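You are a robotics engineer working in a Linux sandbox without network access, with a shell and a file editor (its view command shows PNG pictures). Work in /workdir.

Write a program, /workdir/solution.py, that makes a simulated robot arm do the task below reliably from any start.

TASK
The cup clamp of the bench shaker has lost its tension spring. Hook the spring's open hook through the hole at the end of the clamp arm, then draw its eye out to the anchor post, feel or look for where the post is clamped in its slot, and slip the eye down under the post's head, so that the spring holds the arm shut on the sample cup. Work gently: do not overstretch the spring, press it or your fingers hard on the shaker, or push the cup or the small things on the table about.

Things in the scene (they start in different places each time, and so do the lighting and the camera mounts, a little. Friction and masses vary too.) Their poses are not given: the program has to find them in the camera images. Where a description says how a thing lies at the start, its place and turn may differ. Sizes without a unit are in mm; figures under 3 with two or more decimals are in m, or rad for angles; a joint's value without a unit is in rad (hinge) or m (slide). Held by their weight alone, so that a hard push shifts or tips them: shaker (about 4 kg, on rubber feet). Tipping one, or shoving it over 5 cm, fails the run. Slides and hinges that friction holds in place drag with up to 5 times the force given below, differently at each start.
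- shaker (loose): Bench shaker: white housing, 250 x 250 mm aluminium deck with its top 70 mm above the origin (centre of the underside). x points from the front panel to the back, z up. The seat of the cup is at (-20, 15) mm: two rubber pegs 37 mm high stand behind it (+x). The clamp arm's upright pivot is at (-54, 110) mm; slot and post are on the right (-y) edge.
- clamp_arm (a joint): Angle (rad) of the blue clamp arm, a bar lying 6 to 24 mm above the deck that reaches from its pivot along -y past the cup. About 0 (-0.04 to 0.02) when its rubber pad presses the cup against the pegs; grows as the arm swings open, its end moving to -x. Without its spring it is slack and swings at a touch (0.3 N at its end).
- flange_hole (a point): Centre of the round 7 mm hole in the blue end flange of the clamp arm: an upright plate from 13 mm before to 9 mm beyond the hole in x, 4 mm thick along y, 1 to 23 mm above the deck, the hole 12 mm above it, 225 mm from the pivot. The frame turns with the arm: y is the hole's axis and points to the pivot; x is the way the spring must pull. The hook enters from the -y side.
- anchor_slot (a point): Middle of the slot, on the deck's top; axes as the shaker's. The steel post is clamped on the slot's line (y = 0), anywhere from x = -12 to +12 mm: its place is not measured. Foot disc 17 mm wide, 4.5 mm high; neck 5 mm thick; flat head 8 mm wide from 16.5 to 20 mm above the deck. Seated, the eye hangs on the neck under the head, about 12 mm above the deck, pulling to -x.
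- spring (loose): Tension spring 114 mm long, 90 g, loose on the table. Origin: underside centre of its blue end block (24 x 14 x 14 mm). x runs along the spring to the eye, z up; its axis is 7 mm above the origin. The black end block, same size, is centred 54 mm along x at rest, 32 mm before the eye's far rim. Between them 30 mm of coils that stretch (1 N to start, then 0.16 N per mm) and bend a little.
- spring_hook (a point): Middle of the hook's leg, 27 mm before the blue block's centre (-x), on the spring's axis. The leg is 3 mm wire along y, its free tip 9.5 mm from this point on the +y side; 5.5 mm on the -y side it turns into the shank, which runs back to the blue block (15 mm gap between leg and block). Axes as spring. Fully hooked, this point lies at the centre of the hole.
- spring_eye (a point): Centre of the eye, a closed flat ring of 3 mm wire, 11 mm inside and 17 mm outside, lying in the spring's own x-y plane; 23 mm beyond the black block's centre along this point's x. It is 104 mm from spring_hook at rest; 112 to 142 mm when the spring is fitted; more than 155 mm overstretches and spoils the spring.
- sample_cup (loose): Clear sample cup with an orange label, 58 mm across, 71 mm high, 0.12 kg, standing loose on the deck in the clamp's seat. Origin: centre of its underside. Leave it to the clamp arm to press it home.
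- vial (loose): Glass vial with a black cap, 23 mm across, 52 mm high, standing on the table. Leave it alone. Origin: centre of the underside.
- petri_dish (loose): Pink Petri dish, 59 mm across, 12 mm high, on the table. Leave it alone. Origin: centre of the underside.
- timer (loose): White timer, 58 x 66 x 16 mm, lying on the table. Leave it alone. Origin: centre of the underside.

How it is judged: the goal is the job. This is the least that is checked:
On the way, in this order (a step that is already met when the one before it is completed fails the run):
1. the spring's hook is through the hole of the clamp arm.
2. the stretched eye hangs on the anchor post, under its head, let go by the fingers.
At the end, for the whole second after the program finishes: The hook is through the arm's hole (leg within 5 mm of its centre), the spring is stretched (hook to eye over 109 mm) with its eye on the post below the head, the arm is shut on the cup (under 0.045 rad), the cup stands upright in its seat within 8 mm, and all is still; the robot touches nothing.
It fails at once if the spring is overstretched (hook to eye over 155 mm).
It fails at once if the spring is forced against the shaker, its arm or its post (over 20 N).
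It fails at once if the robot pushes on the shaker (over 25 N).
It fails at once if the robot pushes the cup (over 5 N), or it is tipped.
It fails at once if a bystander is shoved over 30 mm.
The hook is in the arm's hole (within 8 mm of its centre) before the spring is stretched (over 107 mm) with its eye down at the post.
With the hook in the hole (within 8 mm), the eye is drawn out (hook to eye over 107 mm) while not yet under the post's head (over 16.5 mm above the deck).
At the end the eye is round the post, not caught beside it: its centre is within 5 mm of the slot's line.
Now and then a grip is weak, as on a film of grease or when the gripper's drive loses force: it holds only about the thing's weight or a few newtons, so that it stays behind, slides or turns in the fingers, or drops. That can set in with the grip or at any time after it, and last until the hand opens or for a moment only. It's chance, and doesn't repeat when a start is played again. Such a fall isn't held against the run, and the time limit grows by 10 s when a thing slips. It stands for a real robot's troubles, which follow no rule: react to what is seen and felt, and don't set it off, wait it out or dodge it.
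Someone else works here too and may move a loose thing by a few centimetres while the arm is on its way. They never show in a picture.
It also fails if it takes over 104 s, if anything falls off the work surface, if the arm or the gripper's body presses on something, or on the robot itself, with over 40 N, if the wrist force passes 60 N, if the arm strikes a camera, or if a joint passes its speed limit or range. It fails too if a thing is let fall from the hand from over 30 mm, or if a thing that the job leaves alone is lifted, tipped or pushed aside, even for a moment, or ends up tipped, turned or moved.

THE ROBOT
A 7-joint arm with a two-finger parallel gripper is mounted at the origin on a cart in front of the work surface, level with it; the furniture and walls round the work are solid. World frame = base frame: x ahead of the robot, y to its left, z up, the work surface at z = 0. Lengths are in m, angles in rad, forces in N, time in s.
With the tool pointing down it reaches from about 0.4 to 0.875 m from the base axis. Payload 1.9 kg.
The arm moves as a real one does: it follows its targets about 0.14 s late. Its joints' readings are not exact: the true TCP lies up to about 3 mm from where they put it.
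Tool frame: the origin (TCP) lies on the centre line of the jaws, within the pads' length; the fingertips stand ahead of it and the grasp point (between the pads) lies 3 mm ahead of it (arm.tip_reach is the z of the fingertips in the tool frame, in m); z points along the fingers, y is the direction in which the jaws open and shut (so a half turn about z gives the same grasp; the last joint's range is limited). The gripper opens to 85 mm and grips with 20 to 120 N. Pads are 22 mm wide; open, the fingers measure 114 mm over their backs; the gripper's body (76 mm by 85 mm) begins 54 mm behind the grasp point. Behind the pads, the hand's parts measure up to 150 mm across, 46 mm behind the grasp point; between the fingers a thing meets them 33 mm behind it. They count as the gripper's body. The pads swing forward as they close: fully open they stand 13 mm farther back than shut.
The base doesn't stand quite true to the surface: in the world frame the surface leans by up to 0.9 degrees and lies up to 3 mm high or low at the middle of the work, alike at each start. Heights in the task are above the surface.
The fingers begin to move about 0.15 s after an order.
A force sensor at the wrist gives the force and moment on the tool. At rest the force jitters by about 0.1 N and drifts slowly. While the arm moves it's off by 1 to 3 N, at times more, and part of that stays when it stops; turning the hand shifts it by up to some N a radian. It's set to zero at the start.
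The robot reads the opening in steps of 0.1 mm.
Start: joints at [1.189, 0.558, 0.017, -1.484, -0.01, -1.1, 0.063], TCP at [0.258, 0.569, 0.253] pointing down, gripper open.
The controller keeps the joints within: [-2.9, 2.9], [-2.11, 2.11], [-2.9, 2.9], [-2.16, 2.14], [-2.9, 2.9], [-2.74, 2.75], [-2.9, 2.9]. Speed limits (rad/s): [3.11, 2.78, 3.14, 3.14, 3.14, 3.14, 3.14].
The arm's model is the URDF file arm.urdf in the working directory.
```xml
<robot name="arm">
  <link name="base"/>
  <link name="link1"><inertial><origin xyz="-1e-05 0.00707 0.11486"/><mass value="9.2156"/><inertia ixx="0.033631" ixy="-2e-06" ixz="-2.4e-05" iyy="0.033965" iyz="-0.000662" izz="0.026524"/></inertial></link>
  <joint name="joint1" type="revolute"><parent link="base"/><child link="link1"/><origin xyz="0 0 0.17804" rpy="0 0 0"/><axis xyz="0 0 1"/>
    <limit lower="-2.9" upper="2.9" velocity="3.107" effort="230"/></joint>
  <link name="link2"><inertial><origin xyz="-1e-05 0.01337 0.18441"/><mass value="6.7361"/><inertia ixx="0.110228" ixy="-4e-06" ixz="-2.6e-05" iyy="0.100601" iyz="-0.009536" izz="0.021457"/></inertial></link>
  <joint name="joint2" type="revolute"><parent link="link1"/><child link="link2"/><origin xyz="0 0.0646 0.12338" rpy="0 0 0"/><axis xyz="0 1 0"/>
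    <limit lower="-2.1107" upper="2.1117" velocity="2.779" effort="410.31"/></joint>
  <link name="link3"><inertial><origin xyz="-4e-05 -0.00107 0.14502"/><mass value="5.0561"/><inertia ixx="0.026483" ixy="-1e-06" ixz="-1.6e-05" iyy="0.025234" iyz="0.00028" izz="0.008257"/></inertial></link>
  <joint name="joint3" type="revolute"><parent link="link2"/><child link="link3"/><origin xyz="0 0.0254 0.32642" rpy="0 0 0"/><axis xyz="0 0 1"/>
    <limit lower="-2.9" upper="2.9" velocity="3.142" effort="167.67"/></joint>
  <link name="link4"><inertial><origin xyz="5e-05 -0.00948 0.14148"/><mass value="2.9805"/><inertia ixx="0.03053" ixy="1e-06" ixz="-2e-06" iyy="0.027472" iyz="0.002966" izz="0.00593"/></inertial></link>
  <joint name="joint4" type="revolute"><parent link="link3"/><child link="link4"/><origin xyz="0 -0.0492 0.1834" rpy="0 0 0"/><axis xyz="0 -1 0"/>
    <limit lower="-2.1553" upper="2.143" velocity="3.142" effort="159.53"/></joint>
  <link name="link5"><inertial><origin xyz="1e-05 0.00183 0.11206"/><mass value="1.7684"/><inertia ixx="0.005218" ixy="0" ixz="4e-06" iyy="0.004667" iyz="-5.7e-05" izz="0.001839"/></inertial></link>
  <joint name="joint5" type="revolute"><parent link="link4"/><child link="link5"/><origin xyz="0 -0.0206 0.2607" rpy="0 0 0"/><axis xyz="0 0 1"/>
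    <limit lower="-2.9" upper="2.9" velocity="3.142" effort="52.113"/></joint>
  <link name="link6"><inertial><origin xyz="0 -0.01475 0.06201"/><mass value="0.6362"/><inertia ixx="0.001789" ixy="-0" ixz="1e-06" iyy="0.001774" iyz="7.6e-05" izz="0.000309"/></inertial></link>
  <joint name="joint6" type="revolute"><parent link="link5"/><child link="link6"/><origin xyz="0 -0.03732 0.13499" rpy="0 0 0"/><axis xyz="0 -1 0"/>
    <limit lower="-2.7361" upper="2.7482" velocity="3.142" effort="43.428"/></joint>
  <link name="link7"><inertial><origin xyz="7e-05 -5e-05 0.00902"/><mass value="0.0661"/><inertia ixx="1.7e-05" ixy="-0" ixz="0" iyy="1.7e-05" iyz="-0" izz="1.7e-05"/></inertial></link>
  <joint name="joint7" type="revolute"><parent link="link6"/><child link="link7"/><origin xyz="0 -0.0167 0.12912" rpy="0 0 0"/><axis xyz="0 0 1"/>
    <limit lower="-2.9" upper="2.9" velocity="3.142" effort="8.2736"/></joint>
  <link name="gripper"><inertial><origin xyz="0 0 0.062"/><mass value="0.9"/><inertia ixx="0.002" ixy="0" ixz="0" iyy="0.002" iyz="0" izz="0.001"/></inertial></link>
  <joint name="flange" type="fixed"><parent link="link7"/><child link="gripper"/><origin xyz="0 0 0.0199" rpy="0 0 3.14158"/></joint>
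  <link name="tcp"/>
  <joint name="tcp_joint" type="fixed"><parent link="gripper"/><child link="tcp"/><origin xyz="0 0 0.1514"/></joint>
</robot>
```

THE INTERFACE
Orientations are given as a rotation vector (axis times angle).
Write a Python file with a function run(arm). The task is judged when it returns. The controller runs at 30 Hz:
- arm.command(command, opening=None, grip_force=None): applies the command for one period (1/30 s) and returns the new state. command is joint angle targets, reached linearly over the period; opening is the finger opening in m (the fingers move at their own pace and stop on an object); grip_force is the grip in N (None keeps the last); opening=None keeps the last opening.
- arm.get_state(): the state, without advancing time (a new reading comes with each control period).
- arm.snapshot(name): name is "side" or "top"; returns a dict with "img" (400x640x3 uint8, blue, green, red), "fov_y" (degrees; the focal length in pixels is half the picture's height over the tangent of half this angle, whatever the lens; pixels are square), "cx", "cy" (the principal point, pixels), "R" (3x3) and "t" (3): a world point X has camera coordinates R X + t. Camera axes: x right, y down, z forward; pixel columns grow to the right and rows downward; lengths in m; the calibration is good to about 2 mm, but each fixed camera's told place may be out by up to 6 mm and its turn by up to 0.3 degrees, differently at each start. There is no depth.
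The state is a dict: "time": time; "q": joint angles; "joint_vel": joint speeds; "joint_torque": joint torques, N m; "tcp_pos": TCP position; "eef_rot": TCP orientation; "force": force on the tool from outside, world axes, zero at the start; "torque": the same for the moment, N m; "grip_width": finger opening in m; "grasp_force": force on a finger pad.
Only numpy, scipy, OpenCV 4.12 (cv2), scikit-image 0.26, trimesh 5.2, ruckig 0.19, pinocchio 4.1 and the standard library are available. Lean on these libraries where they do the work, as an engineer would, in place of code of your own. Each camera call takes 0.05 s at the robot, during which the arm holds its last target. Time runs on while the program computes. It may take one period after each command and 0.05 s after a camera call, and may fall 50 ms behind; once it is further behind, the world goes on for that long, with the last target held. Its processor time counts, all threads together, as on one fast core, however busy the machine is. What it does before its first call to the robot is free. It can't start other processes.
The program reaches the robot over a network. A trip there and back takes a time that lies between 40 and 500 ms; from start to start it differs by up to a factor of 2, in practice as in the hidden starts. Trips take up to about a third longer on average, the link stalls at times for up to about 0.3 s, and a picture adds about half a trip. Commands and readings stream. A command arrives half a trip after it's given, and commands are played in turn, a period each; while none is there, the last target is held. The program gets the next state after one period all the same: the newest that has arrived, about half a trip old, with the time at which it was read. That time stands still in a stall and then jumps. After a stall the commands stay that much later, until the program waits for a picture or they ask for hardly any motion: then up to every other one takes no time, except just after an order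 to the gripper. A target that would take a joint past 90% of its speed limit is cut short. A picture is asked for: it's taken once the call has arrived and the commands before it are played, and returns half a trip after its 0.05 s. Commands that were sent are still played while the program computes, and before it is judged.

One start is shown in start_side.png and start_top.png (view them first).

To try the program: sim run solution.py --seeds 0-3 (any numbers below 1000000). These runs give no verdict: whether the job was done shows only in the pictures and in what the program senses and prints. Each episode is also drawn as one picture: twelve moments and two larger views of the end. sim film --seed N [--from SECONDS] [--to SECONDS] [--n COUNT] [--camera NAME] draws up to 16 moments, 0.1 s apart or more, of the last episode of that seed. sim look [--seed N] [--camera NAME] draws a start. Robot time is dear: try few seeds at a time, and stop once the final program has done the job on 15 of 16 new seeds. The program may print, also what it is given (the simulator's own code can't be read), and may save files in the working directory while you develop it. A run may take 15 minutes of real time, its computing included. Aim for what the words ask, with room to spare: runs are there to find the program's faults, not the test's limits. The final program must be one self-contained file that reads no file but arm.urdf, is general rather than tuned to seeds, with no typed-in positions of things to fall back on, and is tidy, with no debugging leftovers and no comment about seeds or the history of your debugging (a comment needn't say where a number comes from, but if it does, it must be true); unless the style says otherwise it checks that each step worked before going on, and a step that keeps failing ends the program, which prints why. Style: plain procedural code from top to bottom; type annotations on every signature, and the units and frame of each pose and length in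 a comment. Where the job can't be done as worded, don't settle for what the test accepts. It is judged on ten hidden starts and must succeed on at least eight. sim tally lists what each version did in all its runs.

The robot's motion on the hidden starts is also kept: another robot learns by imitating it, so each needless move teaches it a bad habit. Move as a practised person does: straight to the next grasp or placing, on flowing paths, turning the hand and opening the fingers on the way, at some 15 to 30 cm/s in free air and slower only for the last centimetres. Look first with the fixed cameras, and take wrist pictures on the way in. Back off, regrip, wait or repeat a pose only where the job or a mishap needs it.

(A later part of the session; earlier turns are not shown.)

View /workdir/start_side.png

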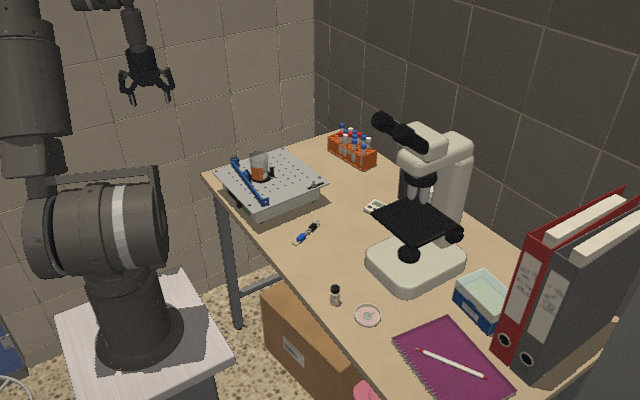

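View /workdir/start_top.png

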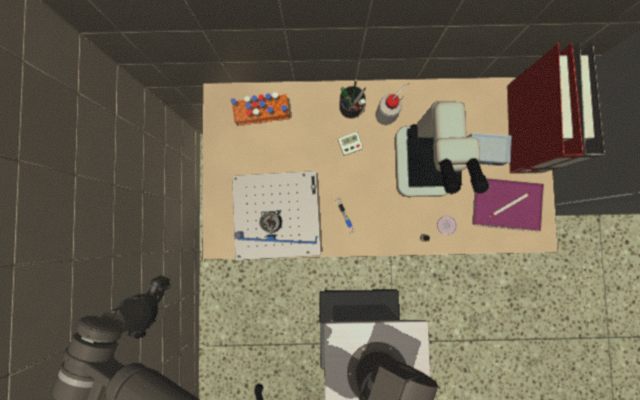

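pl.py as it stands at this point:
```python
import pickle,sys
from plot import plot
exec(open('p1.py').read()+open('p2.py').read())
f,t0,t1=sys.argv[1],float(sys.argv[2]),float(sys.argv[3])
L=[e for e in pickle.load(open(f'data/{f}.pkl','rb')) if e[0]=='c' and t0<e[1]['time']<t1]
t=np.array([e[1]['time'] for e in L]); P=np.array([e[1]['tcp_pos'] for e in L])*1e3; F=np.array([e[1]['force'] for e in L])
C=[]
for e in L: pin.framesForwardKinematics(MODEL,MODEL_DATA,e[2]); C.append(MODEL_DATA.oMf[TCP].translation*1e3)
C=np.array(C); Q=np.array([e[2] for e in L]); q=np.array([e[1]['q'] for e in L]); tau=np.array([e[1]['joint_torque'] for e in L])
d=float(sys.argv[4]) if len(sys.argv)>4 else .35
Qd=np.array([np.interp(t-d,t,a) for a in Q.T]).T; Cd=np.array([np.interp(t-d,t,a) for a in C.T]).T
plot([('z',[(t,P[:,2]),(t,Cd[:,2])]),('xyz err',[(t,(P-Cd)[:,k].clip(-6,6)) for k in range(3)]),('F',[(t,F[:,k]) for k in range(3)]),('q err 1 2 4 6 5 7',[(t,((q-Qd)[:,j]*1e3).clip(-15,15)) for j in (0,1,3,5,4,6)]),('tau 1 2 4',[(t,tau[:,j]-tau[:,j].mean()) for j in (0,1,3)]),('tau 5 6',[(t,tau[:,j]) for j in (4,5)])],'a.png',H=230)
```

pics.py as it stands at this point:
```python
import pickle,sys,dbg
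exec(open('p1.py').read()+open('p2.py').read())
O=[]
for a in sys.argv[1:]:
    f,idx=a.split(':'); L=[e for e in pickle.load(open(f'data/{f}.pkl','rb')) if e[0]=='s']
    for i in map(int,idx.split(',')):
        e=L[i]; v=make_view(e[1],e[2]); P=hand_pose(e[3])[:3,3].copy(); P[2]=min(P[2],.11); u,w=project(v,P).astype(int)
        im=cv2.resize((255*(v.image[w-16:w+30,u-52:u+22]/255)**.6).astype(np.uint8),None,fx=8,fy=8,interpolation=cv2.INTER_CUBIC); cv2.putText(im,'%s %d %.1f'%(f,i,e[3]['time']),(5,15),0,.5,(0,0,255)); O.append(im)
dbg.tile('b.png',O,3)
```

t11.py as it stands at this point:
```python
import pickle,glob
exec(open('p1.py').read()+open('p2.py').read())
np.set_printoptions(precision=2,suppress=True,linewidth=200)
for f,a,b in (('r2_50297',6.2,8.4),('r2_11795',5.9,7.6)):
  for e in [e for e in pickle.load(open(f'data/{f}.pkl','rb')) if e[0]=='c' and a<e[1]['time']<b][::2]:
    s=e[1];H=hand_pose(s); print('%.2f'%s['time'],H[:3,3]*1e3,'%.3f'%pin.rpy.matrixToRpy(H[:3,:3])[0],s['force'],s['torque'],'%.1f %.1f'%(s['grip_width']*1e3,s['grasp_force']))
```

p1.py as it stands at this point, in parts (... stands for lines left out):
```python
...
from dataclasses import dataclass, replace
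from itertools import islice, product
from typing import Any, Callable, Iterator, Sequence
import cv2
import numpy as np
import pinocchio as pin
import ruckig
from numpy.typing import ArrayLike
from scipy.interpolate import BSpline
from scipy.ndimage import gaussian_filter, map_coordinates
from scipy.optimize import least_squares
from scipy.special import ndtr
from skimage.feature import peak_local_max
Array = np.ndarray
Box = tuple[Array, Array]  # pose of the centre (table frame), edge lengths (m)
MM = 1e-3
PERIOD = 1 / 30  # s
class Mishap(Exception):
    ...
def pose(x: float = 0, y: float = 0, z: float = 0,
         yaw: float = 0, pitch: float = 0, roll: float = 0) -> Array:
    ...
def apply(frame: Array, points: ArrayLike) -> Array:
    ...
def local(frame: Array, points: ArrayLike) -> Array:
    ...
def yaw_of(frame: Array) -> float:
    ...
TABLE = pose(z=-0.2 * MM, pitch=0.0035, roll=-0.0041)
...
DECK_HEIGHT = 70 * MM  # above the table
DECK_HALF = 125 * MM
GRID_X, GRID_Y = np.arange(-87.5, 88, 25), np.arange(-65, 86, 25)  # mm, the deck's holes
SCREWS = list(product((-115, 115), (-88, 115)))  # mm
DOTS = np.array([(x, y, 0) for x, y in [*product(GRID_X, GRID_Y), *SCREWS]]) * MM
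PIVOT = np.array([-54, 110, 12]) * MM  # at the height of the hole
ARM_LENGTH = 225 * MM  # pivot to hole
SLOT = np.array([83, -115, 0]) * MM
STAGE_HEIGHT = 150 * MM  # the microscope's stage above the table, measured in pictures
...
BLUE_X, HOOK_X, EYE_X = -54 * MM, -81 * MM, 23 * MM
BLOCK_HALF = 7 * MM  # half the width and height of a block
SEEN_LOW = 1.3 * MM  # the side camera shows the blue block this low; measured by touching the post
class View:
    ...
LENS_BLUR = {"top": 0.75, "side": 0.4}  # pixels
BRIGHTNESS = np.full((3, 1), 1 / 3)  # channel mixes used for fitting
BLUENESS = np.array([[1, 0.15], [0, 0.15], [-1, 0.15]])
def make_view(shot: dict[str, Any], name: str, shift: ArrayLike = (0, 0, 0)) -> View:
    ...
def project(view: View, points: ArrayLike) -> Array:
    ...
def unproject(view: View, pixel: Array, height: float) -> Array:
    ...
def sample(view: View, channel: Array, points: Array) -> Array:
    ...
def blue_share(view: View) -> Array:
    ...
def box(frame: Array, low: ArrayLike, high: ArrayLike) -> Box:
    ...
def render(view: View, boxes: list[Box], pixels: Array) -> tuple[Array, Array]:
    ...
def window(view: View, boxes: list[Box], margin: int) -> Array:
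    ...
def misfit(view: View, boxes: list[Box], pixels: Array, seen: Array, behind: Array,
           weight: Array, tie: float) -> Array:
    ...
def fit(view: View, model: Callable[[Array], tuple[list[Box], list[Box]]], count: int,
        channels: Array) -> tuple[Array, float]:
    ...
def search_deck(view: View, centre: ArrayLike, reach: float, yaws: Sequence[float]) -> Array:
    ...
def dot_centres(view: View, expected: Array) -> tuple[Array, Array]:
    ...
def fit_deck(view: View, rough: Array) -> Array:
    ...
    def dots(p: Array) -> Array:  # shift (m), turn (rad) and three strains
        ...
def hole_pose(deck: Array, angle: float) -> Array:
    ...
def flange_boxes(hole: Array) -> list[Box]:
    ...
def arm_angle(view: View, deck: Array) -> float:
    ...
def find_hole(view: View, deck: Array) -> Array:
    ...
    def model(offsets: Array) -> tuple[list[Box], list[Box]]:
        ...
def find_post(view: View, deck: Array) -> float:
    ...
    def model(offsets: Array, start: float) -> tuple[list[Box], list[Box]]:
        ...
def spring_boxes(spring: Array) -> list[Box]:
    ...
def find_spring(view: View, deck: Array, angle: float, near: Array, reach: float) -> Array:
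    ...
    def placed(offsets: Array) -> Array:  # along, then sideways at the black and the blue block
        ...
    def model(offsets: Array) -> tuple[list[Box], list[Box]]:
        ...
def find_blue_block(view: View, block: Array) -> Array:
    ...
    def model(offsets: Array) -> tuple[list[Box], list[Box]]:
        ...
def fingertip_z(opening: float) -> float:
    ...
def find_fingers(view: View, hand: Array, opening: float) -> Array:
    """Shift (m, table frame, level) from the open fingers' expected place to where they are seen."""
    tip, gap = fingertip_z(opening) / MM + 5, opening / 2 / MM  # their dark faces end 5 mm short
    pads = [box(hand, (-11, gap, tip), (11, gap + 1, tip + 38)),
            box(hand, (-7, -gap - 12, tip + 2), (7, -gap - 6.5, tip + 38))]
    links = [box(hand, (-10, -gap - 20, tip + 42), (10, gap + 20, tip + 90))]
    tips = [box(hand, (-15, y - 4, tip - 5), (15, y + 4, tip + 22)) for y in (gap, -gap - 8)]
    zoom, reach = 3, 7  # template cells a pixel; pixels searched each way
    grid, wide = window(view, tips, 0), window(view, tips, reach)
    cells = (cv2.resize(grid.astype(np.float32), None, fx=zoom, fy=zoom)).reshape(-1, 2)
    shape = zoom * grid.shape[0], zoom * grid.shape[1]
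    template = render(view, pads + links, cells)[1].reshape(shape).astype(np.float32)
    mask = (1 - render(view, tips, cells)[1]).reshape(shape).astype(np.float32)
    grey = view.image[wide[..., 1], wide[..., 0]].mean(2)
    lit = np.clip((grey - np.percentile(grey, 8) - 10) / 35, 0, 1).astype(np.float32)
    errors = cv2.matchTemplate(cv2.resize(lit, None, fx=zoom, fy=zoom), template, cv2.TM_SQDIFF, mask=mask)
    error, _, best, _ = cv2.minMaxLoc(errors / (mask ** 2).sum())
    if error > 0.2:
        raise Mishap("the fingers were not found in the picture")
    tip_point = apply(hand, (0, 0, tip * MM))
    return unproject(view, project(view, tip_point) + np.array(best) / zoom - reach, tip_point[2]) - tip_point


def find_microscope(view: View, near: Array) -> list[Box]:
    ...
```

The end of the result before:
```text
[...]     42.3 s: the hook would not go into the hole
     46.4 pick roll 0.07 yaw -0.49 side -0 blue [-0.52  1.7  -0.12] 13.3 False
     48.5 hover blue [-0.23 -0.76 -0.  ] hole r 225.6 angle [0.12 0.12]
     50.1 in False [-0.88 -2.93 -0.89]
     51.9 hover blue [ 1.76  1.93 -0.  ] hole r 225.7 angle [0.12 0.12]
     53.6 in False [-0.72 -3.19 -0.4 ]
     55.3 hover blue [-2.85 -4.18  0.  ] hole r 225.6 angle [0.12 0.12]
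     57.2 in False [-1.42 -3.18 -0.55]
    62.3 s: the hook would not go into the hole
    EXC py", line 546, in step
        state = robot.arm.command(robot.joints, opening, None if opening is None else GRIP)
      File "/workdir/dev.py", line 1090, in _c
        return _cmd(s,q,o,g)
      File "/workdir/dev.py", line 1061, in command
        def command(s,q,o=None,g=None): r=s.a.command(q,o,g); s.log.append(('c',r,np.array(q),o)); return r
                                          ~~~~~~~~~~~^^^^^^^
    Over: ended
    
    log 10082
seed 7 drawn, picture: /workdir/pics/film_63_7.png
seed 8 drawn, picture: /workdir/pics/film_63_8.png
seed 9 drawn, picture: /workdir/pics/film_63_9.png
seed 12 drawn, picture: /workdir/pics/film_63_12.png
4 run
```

```bash
cd /workdir && export OMP_NUM_THREADS=1; sed -i 's/P\[2\]=min(P\[2\],.11)/P[2]=min(P[2],.11)/; s/w-16:w+30/w-14:w+40/' pics.py; python pics.py m2_35939:4,5,6,7,8,9,10,11,12 ; cp b.png c.png; python pics.py m2_43839:3,4 m2_10082:5,6,7,8,9,10,12; python pl.py m2_43839 6 13
```

View /workdir/c.png

View /workdir/b.png

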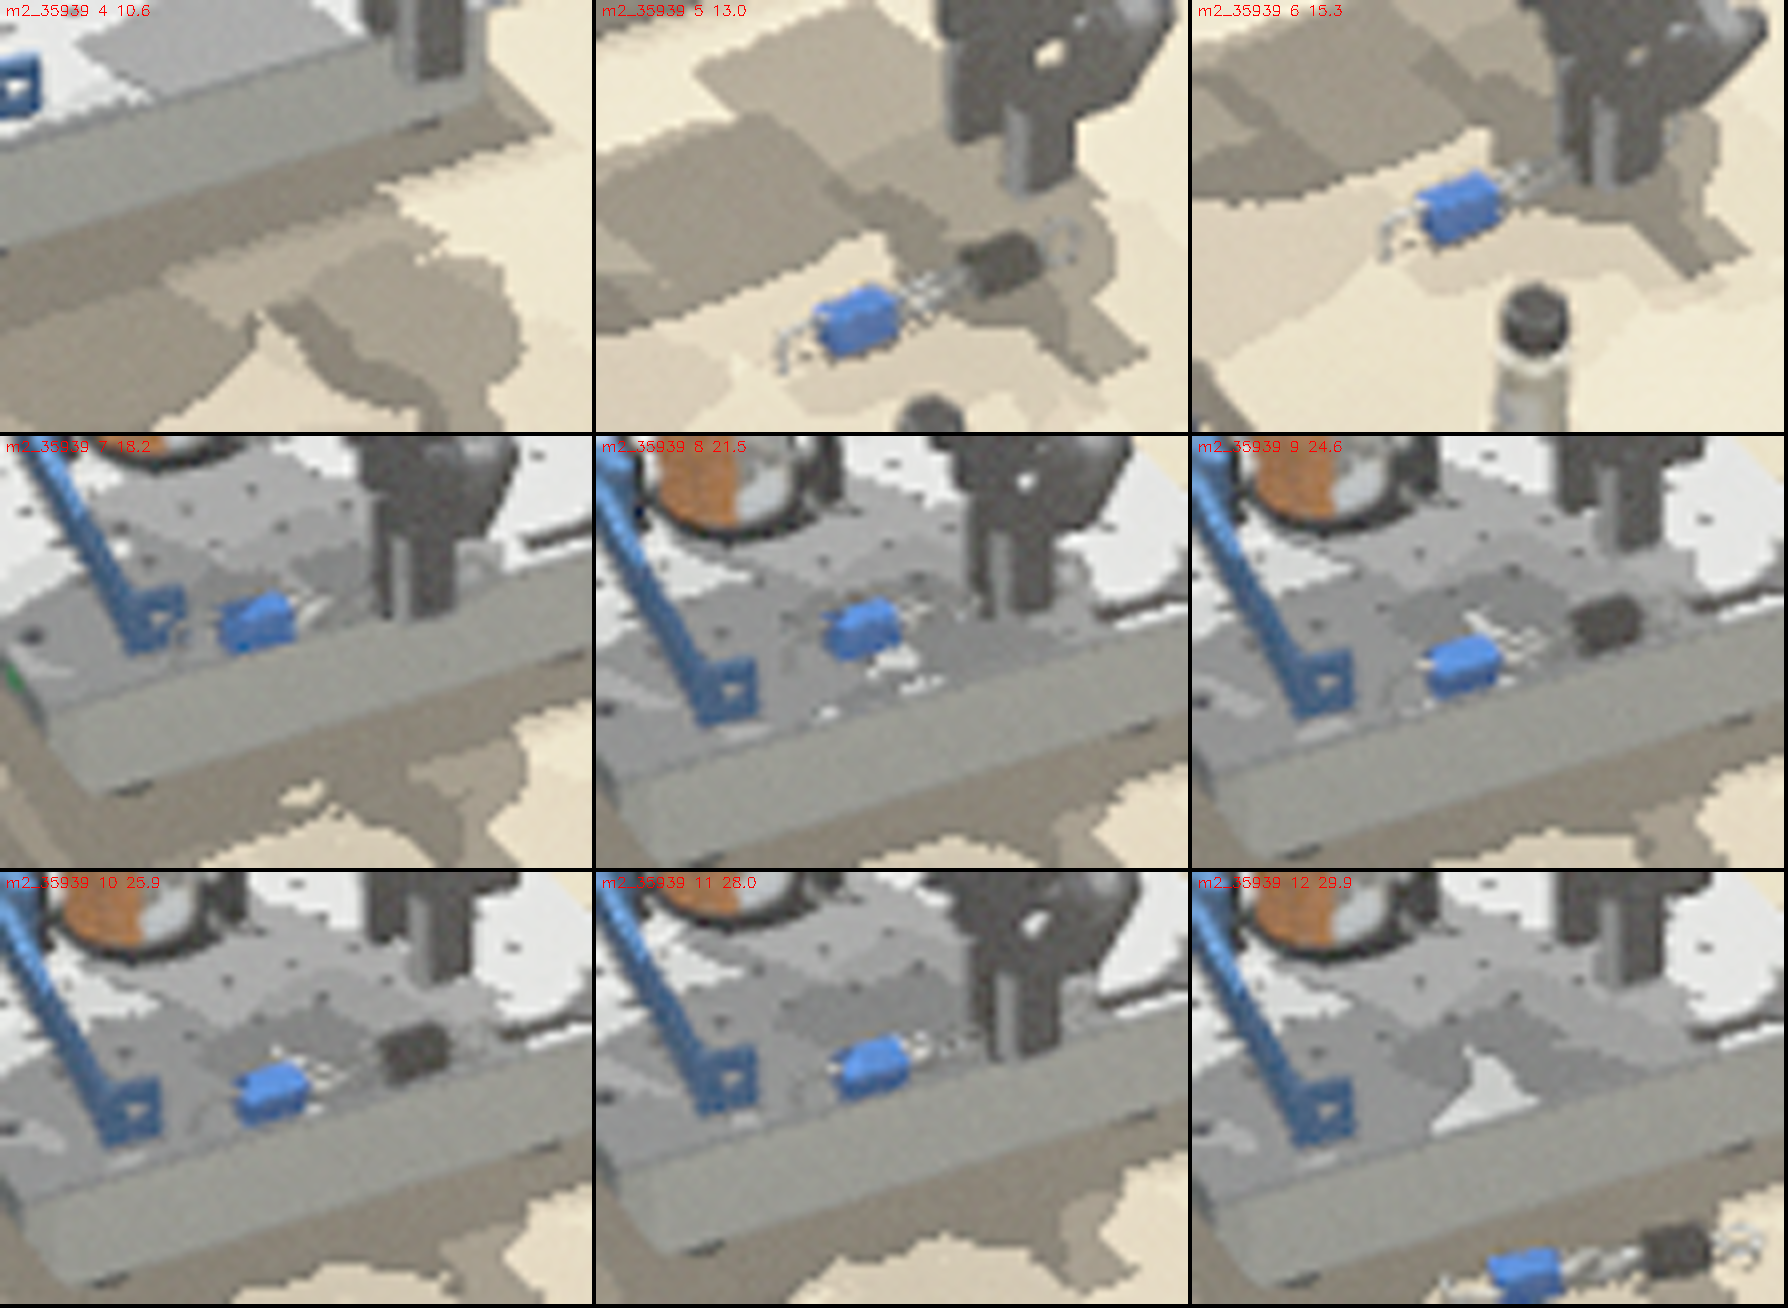

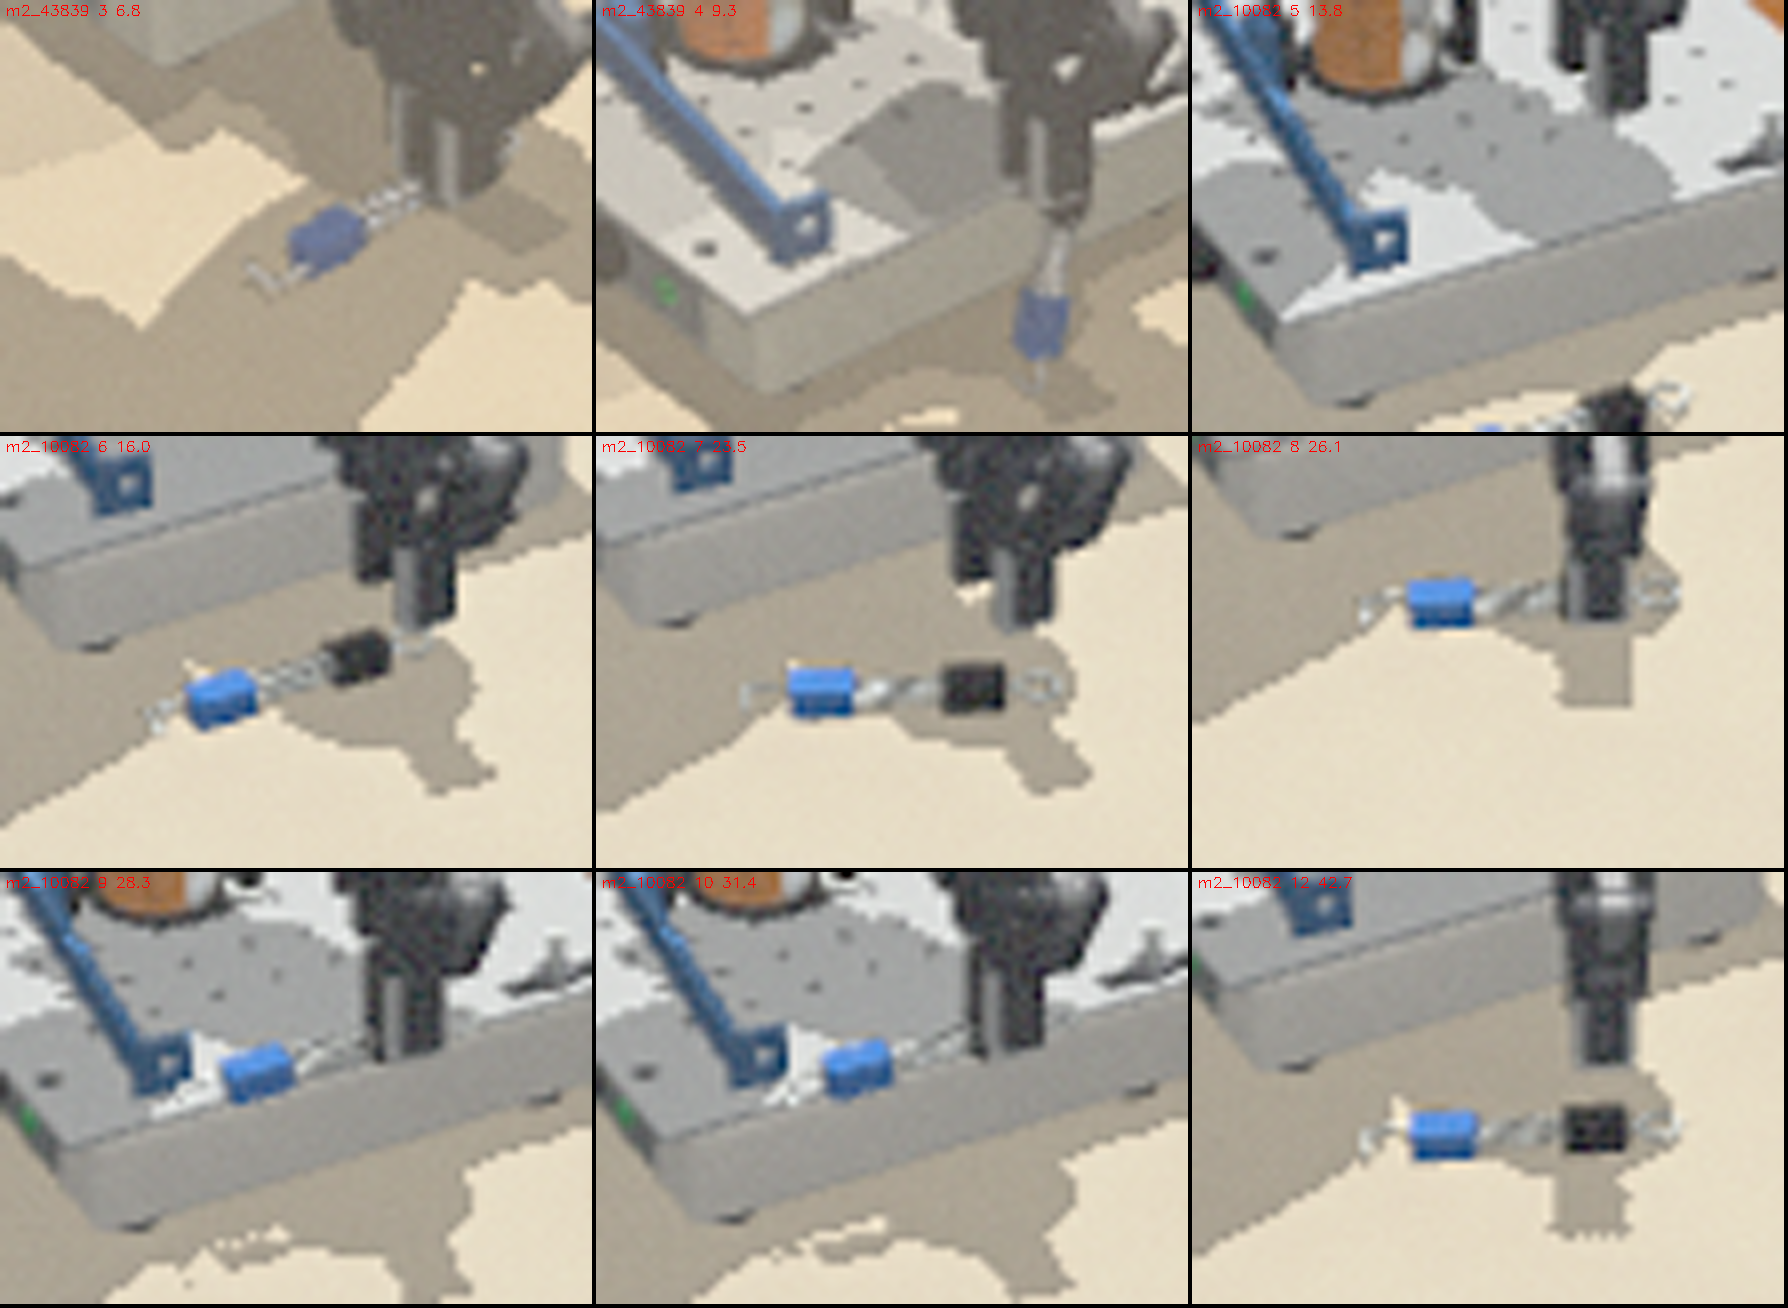

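View /workdir/a.png

```bash
cd /workdir && export OMP_NUM_THREADS=1; sim film --seed 8 --from 9.5 --to 12.45 --n 6 --camera side; python - <<'E'
import pickle
exec(open('p1.py').read()+open('p2.py').read())
np.set_printoptions(precision=1,suppress=True,linewidth=200)
for f,t0,t1,k in ('m2_10082',62,66,4),('m2_35939',33.5,36,3),('m2_35939',40.5,43,3):
    A=pickle.load(open(f'data/{f}.pkl','rb')); v=make_view(A[0][1],'top'); deck=search_deck(v,(0.62,0.15),0.3,np.arange(-.4,.41,.025))
    print(f)
    for e in [e for e in A if e[0]=='c' and t0<e[1]['time']<t1][::k]:
        H=hand_pose(e[1]); print('%.2f'%e[1]['time'],local(deck,H[:3,3])*1e3,pin.rpy.matrixToRpy(H[:3,:3])*57.3,e[1]['force'],'%.1f'%(e[1]['grip_width']*1e3))
E
```

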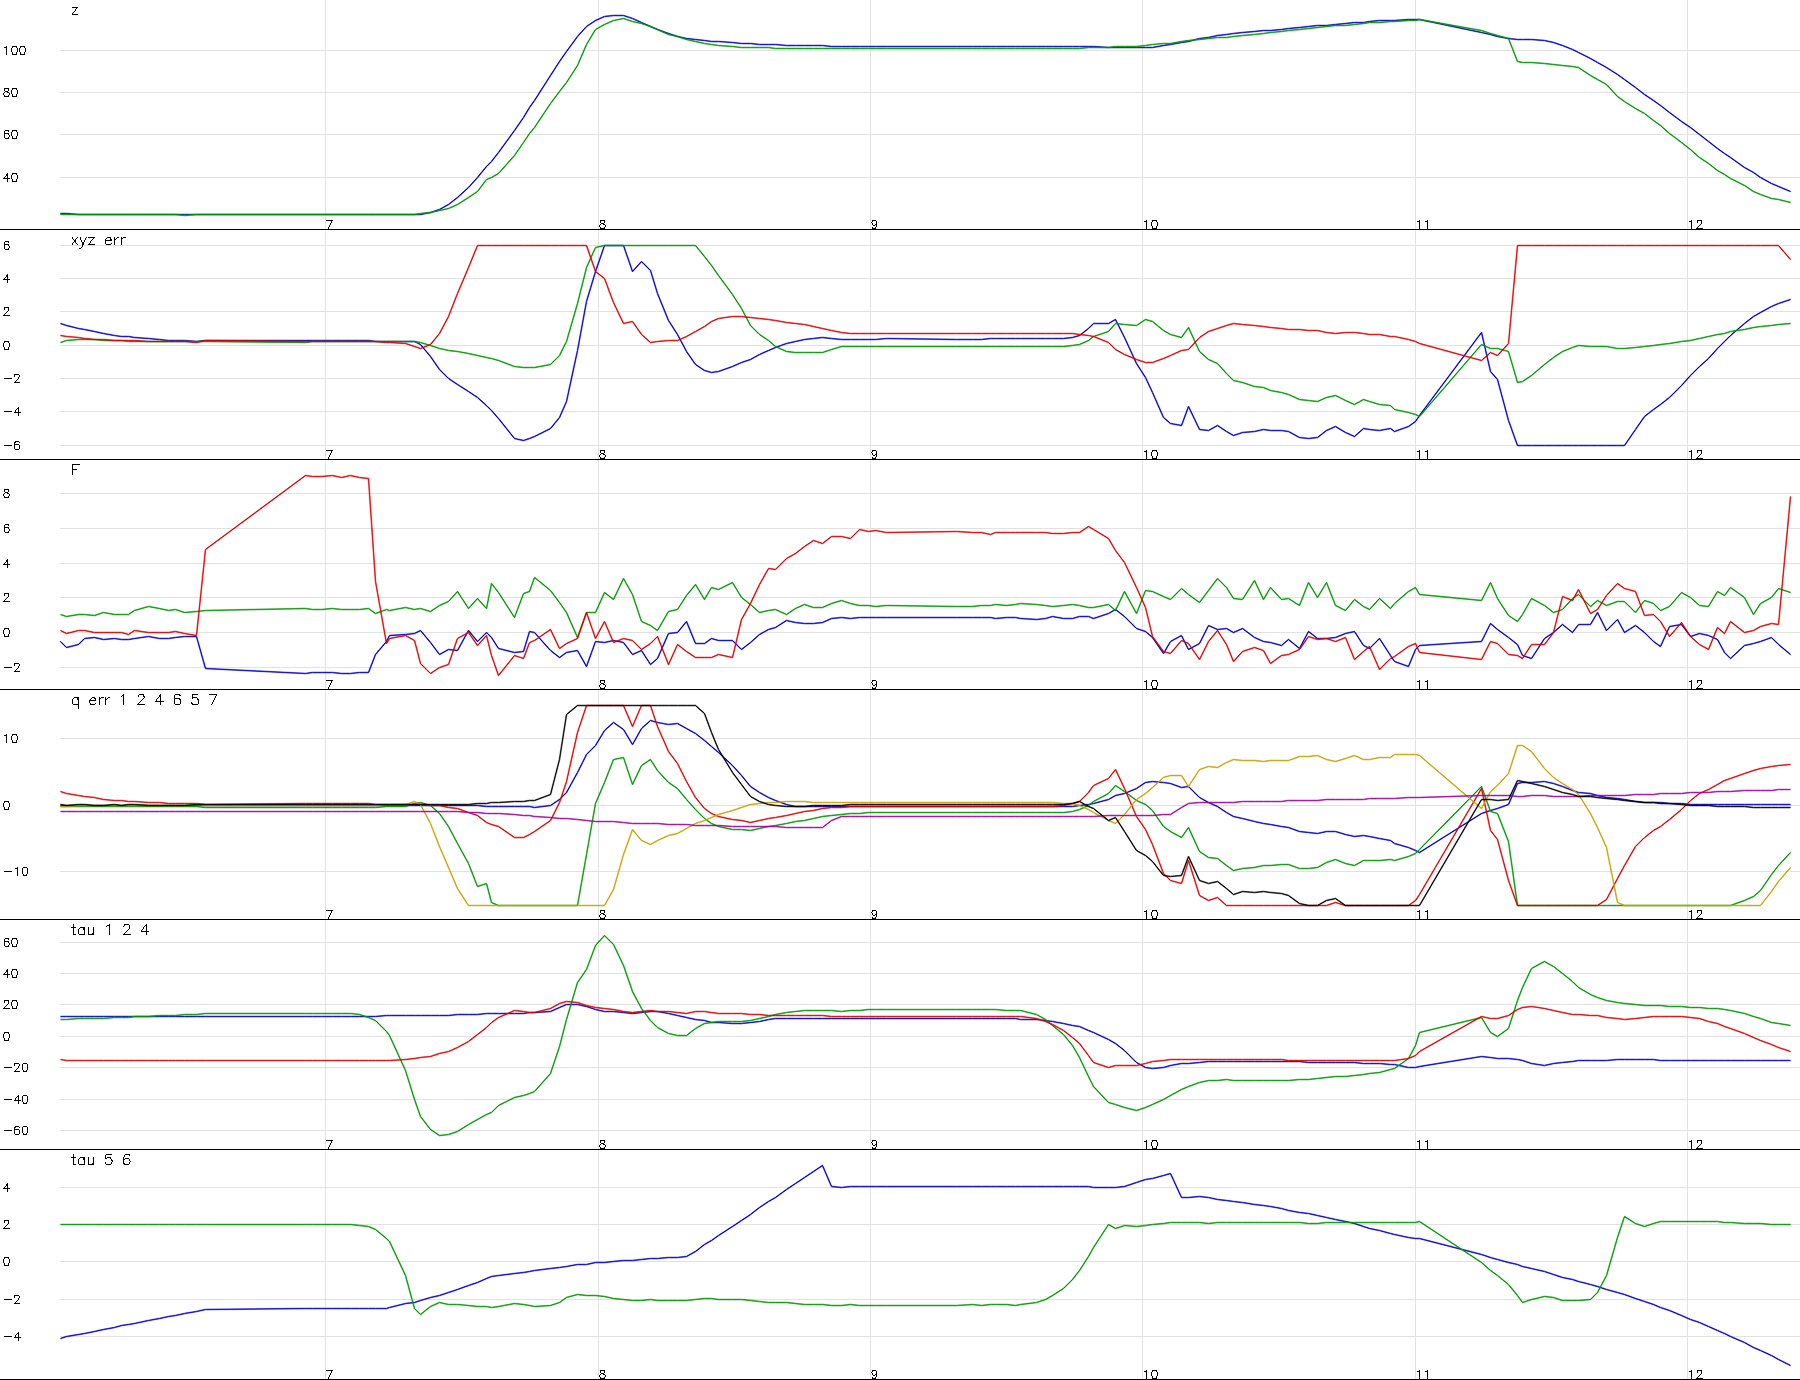

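```text
picture: /workdir/pics/part_0_8.png
Traceback (most recent call last):
  File "<stdin>", line 5, in <module>
  File "<string>", line 106, in make_view
KeyError: 'R'
```

```bash
cd /workdir && export OMP_NUM_THREADS=1; cat > t23.py <<'E'
import pickle,sys
exec(open('p1.py').read()+open('p2.py').read())
np.set_printoptions(precision=1,suppress=True,linewidth=200)
for a in sys.argv[1:]:
    f,t0,t1,k=a.split(':'); t0,t1,k=float(t0),float(t1),int(k)
    A=pickle.load(open(f'data/{f}.pkl','rb')); v=make_view(A[1][1],'top'); deck=search_deck(v,(0.62,0.15),0.3,np.arange(-.4,.41,.025))
    print(f)
    for e in [e for e in A if e[0]=='c' and t0<e[1]['time']<t1][::-k][::-1]:
        H=hand_pose(e[1]); print('%.2f'%e[1]['time'],local(deck,H[:3,3])*1e3,pin.rpy.matrixToRpy(H[:3,:3])*57.3,e[1]['force'],'%.1f'%(e[1]['grip_width']*1e3))
E
python t23.py m2_10082:62:66:4 m2_35939:34:36:3 m2_35939:41.3:43:3; python pics.py m2_35939:13,14,15 m2_10082:18,19
```

View /workdir/b.png

```text
m2_10082
62.11 [ -13.9 -189.6  -22.5] [  4.1   0.1 -27.9] [0.8 0.5 0.4] 26.0
62.23 [ -14.5 -189.4  -11.6] [  4.2   0.1 -28. ] [-0.6  1.2  0.2] 26.0
62.38 [ -15.  -190.3   -3.3] [  4.1   0.  -27.8] [ 0.3  0.2 -0.3] 26.0
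62.92 [ -14.2 -192.2    0.5] [  4.    0.  -27.9] [-0.3  0.9  0. ] 26.0
63.08 [ -13.9 -192.4    0.6] [  4.   -0.  -27.9] [-0.6  0.7 -0. ] 26.0
63.20 [ -13.9 -192.4    0.6] [  4.   -0.  -27.9] [-0.6  0.6 -0.2] 26.0
63.34 [ -11.6 -190.6    2.1] [  4.1  -0.1 -27.5] [-0.6  0.7 -0.2] 26.0
63.48 [  -9.  -189.5    3.7] [  4.2  -0.2 -27. ] [0.2 0.5 0.9] 26.0
63.59 [  -8.8 -189.3    3.1] [  4.2  -0.2 -26.9] [-0.3  0.6  0.5] 26.0
64.17 [ -10.7 -186.7    0.8] [  4.    0.  -26.5] [0.1 0.5 0.3] 26.0
64.30 [ -10.7 -186.7    0.7] [  4.    0.  -26.5] [0.1 0.6 0.4] 26.0
64.43 [ -10.7 -186.7    0.7] [  4.    0.  -26.5] [0.1 0.5 0.4] 26.0
64.57 [ -10.9 -186.8    0.1] [  4.    0.1 -26.5] [0.3 0.6 0.1] 26.0
64.69 [ -11.2 -186.8   -2.9] [  3.9   0.1 -26.5] [0.3 0.7 1. ] 26.0
64.83 [  -9.6 -186.1   -9.8] [  4.   -0.  -26.4] [-0.3  0.6  1.2] 26.0
64.97 [  -8.4 -185.4  -20.9] [  4.   -0.2 -26.3] [-0.   0.3  0.1] 26.0
65.09 [  -8.1 -184.5  -31.2] [  4.   -0.1 -26.4] [-0.1  0.9 -0.5] 26.0
m2_35939
34.11 [  26.6 -156.4  -13.4] [  0.1  34.3 -93.7] [-2.  -1.   0.4] 0.0
34.20 [  26.5 -154.1  -16.1] [  0.1  34.4 -93.8] [-1.7 -1.5 -0.4] 0.0
34.31 [  26.4 -152.7  -16.9] [  0.1  34.4 -93.8] [-1.1 -1.1 -0.8] 0.0
34.37 [  26.3 -152.3  -17. ] [  0.1  34.4 -93.8] [-1.2 -1.3 -0.5] 0.0
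34.51 [  26.  -151.8  -17.4] [  0.1  34.4 -93.8] [-0.9 -1.1 -0.3] 0.0
34.61 [  25.8 -151.6  -17.8] [  0.1  34.4 -93.8] [-1.  -1.2 -0.4] 0.0
34.71 [  25.6 -151.5  -18.1] [  0.   34.4 -93.8] [-1.1 -1.1 -0.4] 0.0
34.81 [  25.6 -151.4  -18.3] [  0.   34.4 -93.8] [-1.4 -1.3 -0.3] 0.0
34.91 [  25.6 -150.8  -19.2] [  0.   34.4 -93.8] [-1.1 -1.3 -0.2] 0.0
35.01 [  25.4 -149.5  -21.1] [  0.   34.3 -93.8] [-1.  -0.9  0. ] 0.0
35.10 [  25.  -147.8  -23.8] [ -0.1  34.3 -93.8] [-1.  -1.5  0.5] 0.0
35.20 [  24.3 -145.6  -27.3] [ -0.1  34.3 -93.9] [-1.5 -1.8 -0.8] 0.0
35.31 [  23.6 -143.1  -31.1] [ -0.2  34.3 -93.9] [-1.6 -1.2  0. ] 0.0
35.38 [  23.2 -141.5  -33.6] [ -0.3  34.3 -93.9] [-0.7 -1.6  0.5] 0.0
35.50 [  22.8 -137.9  -35.5] [ -0.4  34.6 -94.1] [ 5.   3.2 25.8] -0.0
35.61 [  22.7 -135.6  -36.4] [ -0.4  34.8 -94.1] [ 6.6  7.4 24.3] -0.0
35.69 [  22.9 -134.7  -36.9] [ -0.4  34.8 -94.1] [ 6.6  9.3 24.7] -0.0
35.79 [  22.9 -134.5  -37.2] [ -0.4  34.8 -94.1] [ 6.1  9.7 22.2] -0.0
35.91 [  22.9 -134.5  -37.3] [ -0.4  34.8 -94.1] [ 6.   9.2 21.6] -0.0
35.98 [  22.9 -134.5  -37.3] [ -0.4  34.8 -94.1] [ 6.   9.3 21.5] -0.0
m2_35939
41.37 [  21.3 -154.    -9.2] [  0.1  22.8 -93. ] [-1.  -0.7 -0.1] 0.0
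41.48 [  21.4 -152.8  -13.7] [  0.   22.9 -93.5] [-0.6 -1.  -1. ] 0.0
41.55 [  21.5 -152.2  -14.5] [  0.1  22.9 -93.5] [-1.6 -1.  -0.3] 0.0
41.65 [  21.6 -151.8  -14.5] [  0.1  22.9 -93.6] [-1.6 -0.7 -0.2] 0.0
41.77 [  21.6 -151.6  -14.6] [  0.1  22.9 -93.6] [-1.2 -1.1 -0.2] 0.0
41.85 [  21.4 -151.5  -15. ] [  0.1  22.9 -93.7] [-1.1 -1.2 -0.3] 0.0
41.97 [  21.2 -151.3  -15.8] [  0.   22.9 -93.7] [-1.2 -0.9 -0.4] 0.0
42.07 [  21.1 -150.8  -17.1] [  0.   22.9 -93.7] [-1.1 -1.3 -0.4] 0.0
42.16 [  20.9 -150.   -19.1] [  0.   22.9 -93.7] [-0.8 -1.4 -0.2] 0.0
42.27 [  20.3 -148.5  -23.1] [ -0.1  22.9 -93.8] [-1.3 -1.5 -0.1] 0.0
42.37 [  19.7 -147.2  -26.8] [ -0.1  22.9 -93.8] [-1.2 -1.7 -0.1] 0.0
42.43 [  19.2 -146.2  -29.4] [ -0.2  22.9 -93.8] [-1.6 -1.  -0.3] 0.0
42.58 [  18.4 -144.1  -34.5] [ -0.3  22.9 -93.8] [ 0.  -0.9 11.8] -0.0
42.66 [  18.  -142.3  -36. ] [ -0.4  23.1 -93.9] [ 4.5  4.3 33.5] -0.0
42.76 [  18.5 -140.6  -36.7] [ -0.3  23.2 -93.9] [ 3.4  8.9 33.1] -0.0
42.87 [  18.7 -139.6  -37.2] [ -0.3  23.2 -93.9] [ 4.2 10.9 32.6] -0.0
42.98 [  18.7 -139.5  -37.3] [ -0.3  23.2 -93.9] [ 4.4 11.3 31.3] -0.0
```

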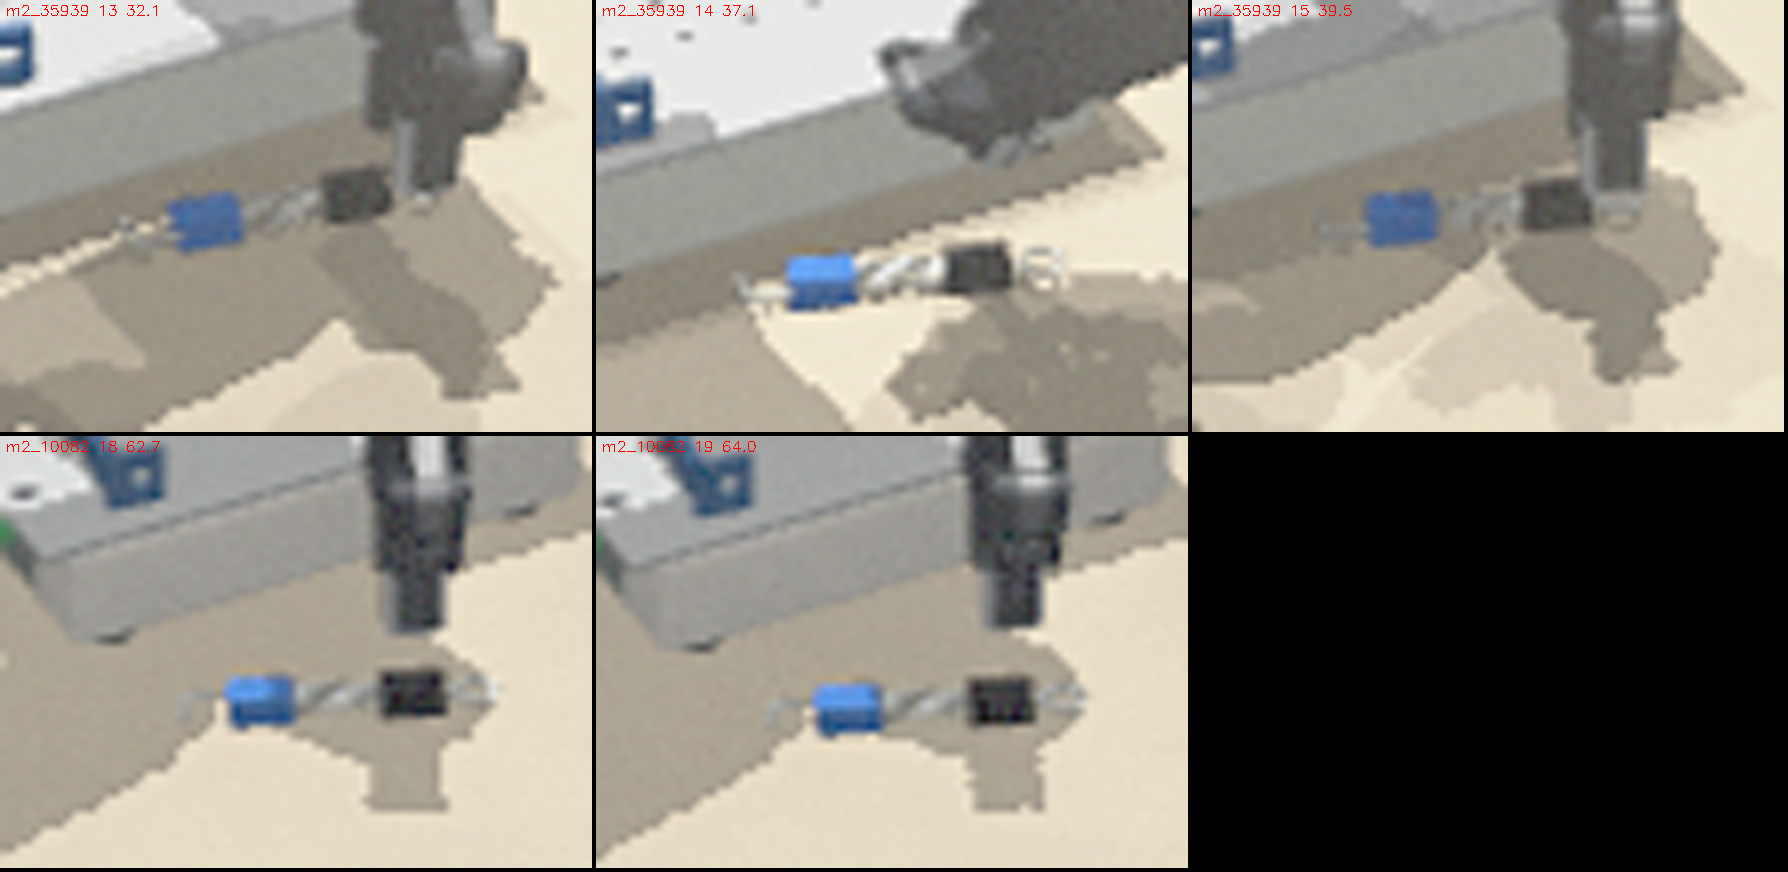

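```bash
cd /workdir && export OMP_NUM_THREADS=1; cat > t24.py <<'E'
import pickle,glob,sys
exec(open('p1.py').read().replace("    if error > 0.2:","    global ERR; ERR=error\n    if error > 0.2:")+open('p2.py').read())
np.set_printoptions(precision=1,suppress=True,linewidth=200)
for f in sorted(glob.glob('data/r[3456]*.pkl')+glob.glob('data/m*')):
    L=[e for e in pickle.load(open(f,'rb')) if e[0]=='s']; o=[]; sh=np.zeros(3)
    for e in L[1:]:
        if .02<e[3]['grip_width']<.03 and len(o)<7:
            H=hand_pose(e[3])
            try:
                s=find_fingers(make_view(e[1],'side',sh),H,e[3]['grip_width'])
                if not o: sh=-s
                o.append('z%.0f %s %.2f'%(H[2,3]*1e3,s[:2]*1e3,ERR))
            except Mishap: o.append('z%.0f X %.2f'%(H[2,3]*1e3,ERR))
    print(f[5:-4],' | '.join(o))
E
python t24.py
```

```text
m1_10082 z71 [-5.2  3.3] 0.10 | z144 [2.7 2.5] 0.05 | z71 [3.4 3.5] 0.02 | z70 [2.5 2.2] 0.02 | z69 [2.5 2.2] 0.02 | z69 [2.5 2.2] 0.02 | z69 [2.5 2.2] 0.02
m1_10963 z70 [-5.1  3.2] 0.04 | z190 [-1.  -1.5] 0.03
m1_35939 z69 [-1.3  3.8] 0.03 | z65 [-0.7 -3.8] 0.11 | z70 [-0.  -1.5] 0.03 | z65 [-0.7 -2.4] 0.11 | z65 [-0.7 -2.4] 0.11 | z65 [ 0.  -1.4] 0.11 | z70 [-0.  -1.5] 0.03
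m1_43839 z70 [ 2.3 -8.6] 0.06 | z190 [-3.2 -4.3] 0.05
m2_10082 z71 [-5.2  3.3] 0.10 | z144 [1.7 1. ] 0.04 | z71 [2.5 2.2] 0.04 | z70 [1.6 0.8] 0.03 | z69 [2.5 2.2] 0.03 | z71 [1.7 0.8] 0.02 | z70 [1.6 0.8] 0.02
m2_10963 z70 [-5.1  3.2] 0.04 | z138 [-0.9 -1.5] 0.04 | z140 [0. 0.] 0.03 | z190 [-1.  -1.5] 0.03
m2_35939 z70 [-2.8  3.2] 0.03 | z152 [2.2 0.4] 0.04 | z70 [2.2 0.2] 0.04 | z137 [0.9 1.4] 0.04 | z140 [2.5 2.4] 0.04 | z139 [1.6 1. ] 0.03 | z72 [2.3 0.4] 0.04
m2_43839 z70 [ 2.3 -8.6] 0.06
r3_13938 z72 [-1.6 -2.4] 0.04 | z69 [0.1 1.7] 0.03 | z148 [0.8 1.3] 0.04 | z140 [2.4 2.1] 0.04
r3_50297 z70 [ 4.8 -5.1] 0.13 | z150 [-2.6 -2. ] 0.02 | z140 [-1.6 -0.8] 0.04 | z189 [-2.7 -2.1] 0.03
r3_63934 z67 [ 2.9 -3.4] 0.05 | z190 [-4.4 -6.6] 0.05
r3_64438 z71 [ 7.7 10.1] 0.04 | z190 [2.  2.9] 0.06
r4_46396 z72 [0.4 6.6] 0.05 | z70 [0.8 1.2] 0.03 | z148 [0.1 1.8] 0.07 | z140 [-0.7  0.4] 0.06 | z148 [1.6 2.7] 0.07 | z140 [0.1 1.8] 0.06
r4_63934 z67 [ 2.9 -3.4] 0.05 | z190 [-4.4 -6.6] 0.05
r4_64438 z70 [ 7.7 10.1] 0.04 | z190 [2. 3.] 0.06
r4_73778 z70 [10.4  7.4] 0.03 | z190 [-0.8  0.5] 0.07
r5_21132 z70 [5.5 0.2] 0.02 | z71 [ 0.8 -0.5] 0.04 | z72 [-1.8 -2.5] 0.03 | z71 [-0.9 -1.2] 0.03 | z71 [-0.1 -1.7] 0.04 | z71 [1.7 0.8] 0.04 | z72 [-0.9 -1.2] 0.04
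r5_46396 z72 [0.5 8.2] 0.05 | z70 [ 0.8 -0.5] 0.03 | z189 [0.9 1.4] 0.04
r5_65805 z70 [8.5 8.1] 0.01 | z190 [-0.8  0.5] 0.07
r5_86838 z70 [-3.5 -4.5] 0.05 | z190 [-0.2 -1.8] 0.06
r6_21132 z70 [5.5 0.2] 0.02 | z191 [-1.9 -2.8] 0.05
r6_50297 z70 [ 4.8 -5.1] 0.12 | z189 [-3.6 -3.4] 0.03
r6_76818 z70 [2.4 4.8] 0.04 | z190 [0.2 1.9] 0.04
r6_83864 z70 [-8.9 -7.6] 0.04 | z70 [-0.  0.] 0.05 | z190 [-0.3 -1.8] 0.05
```

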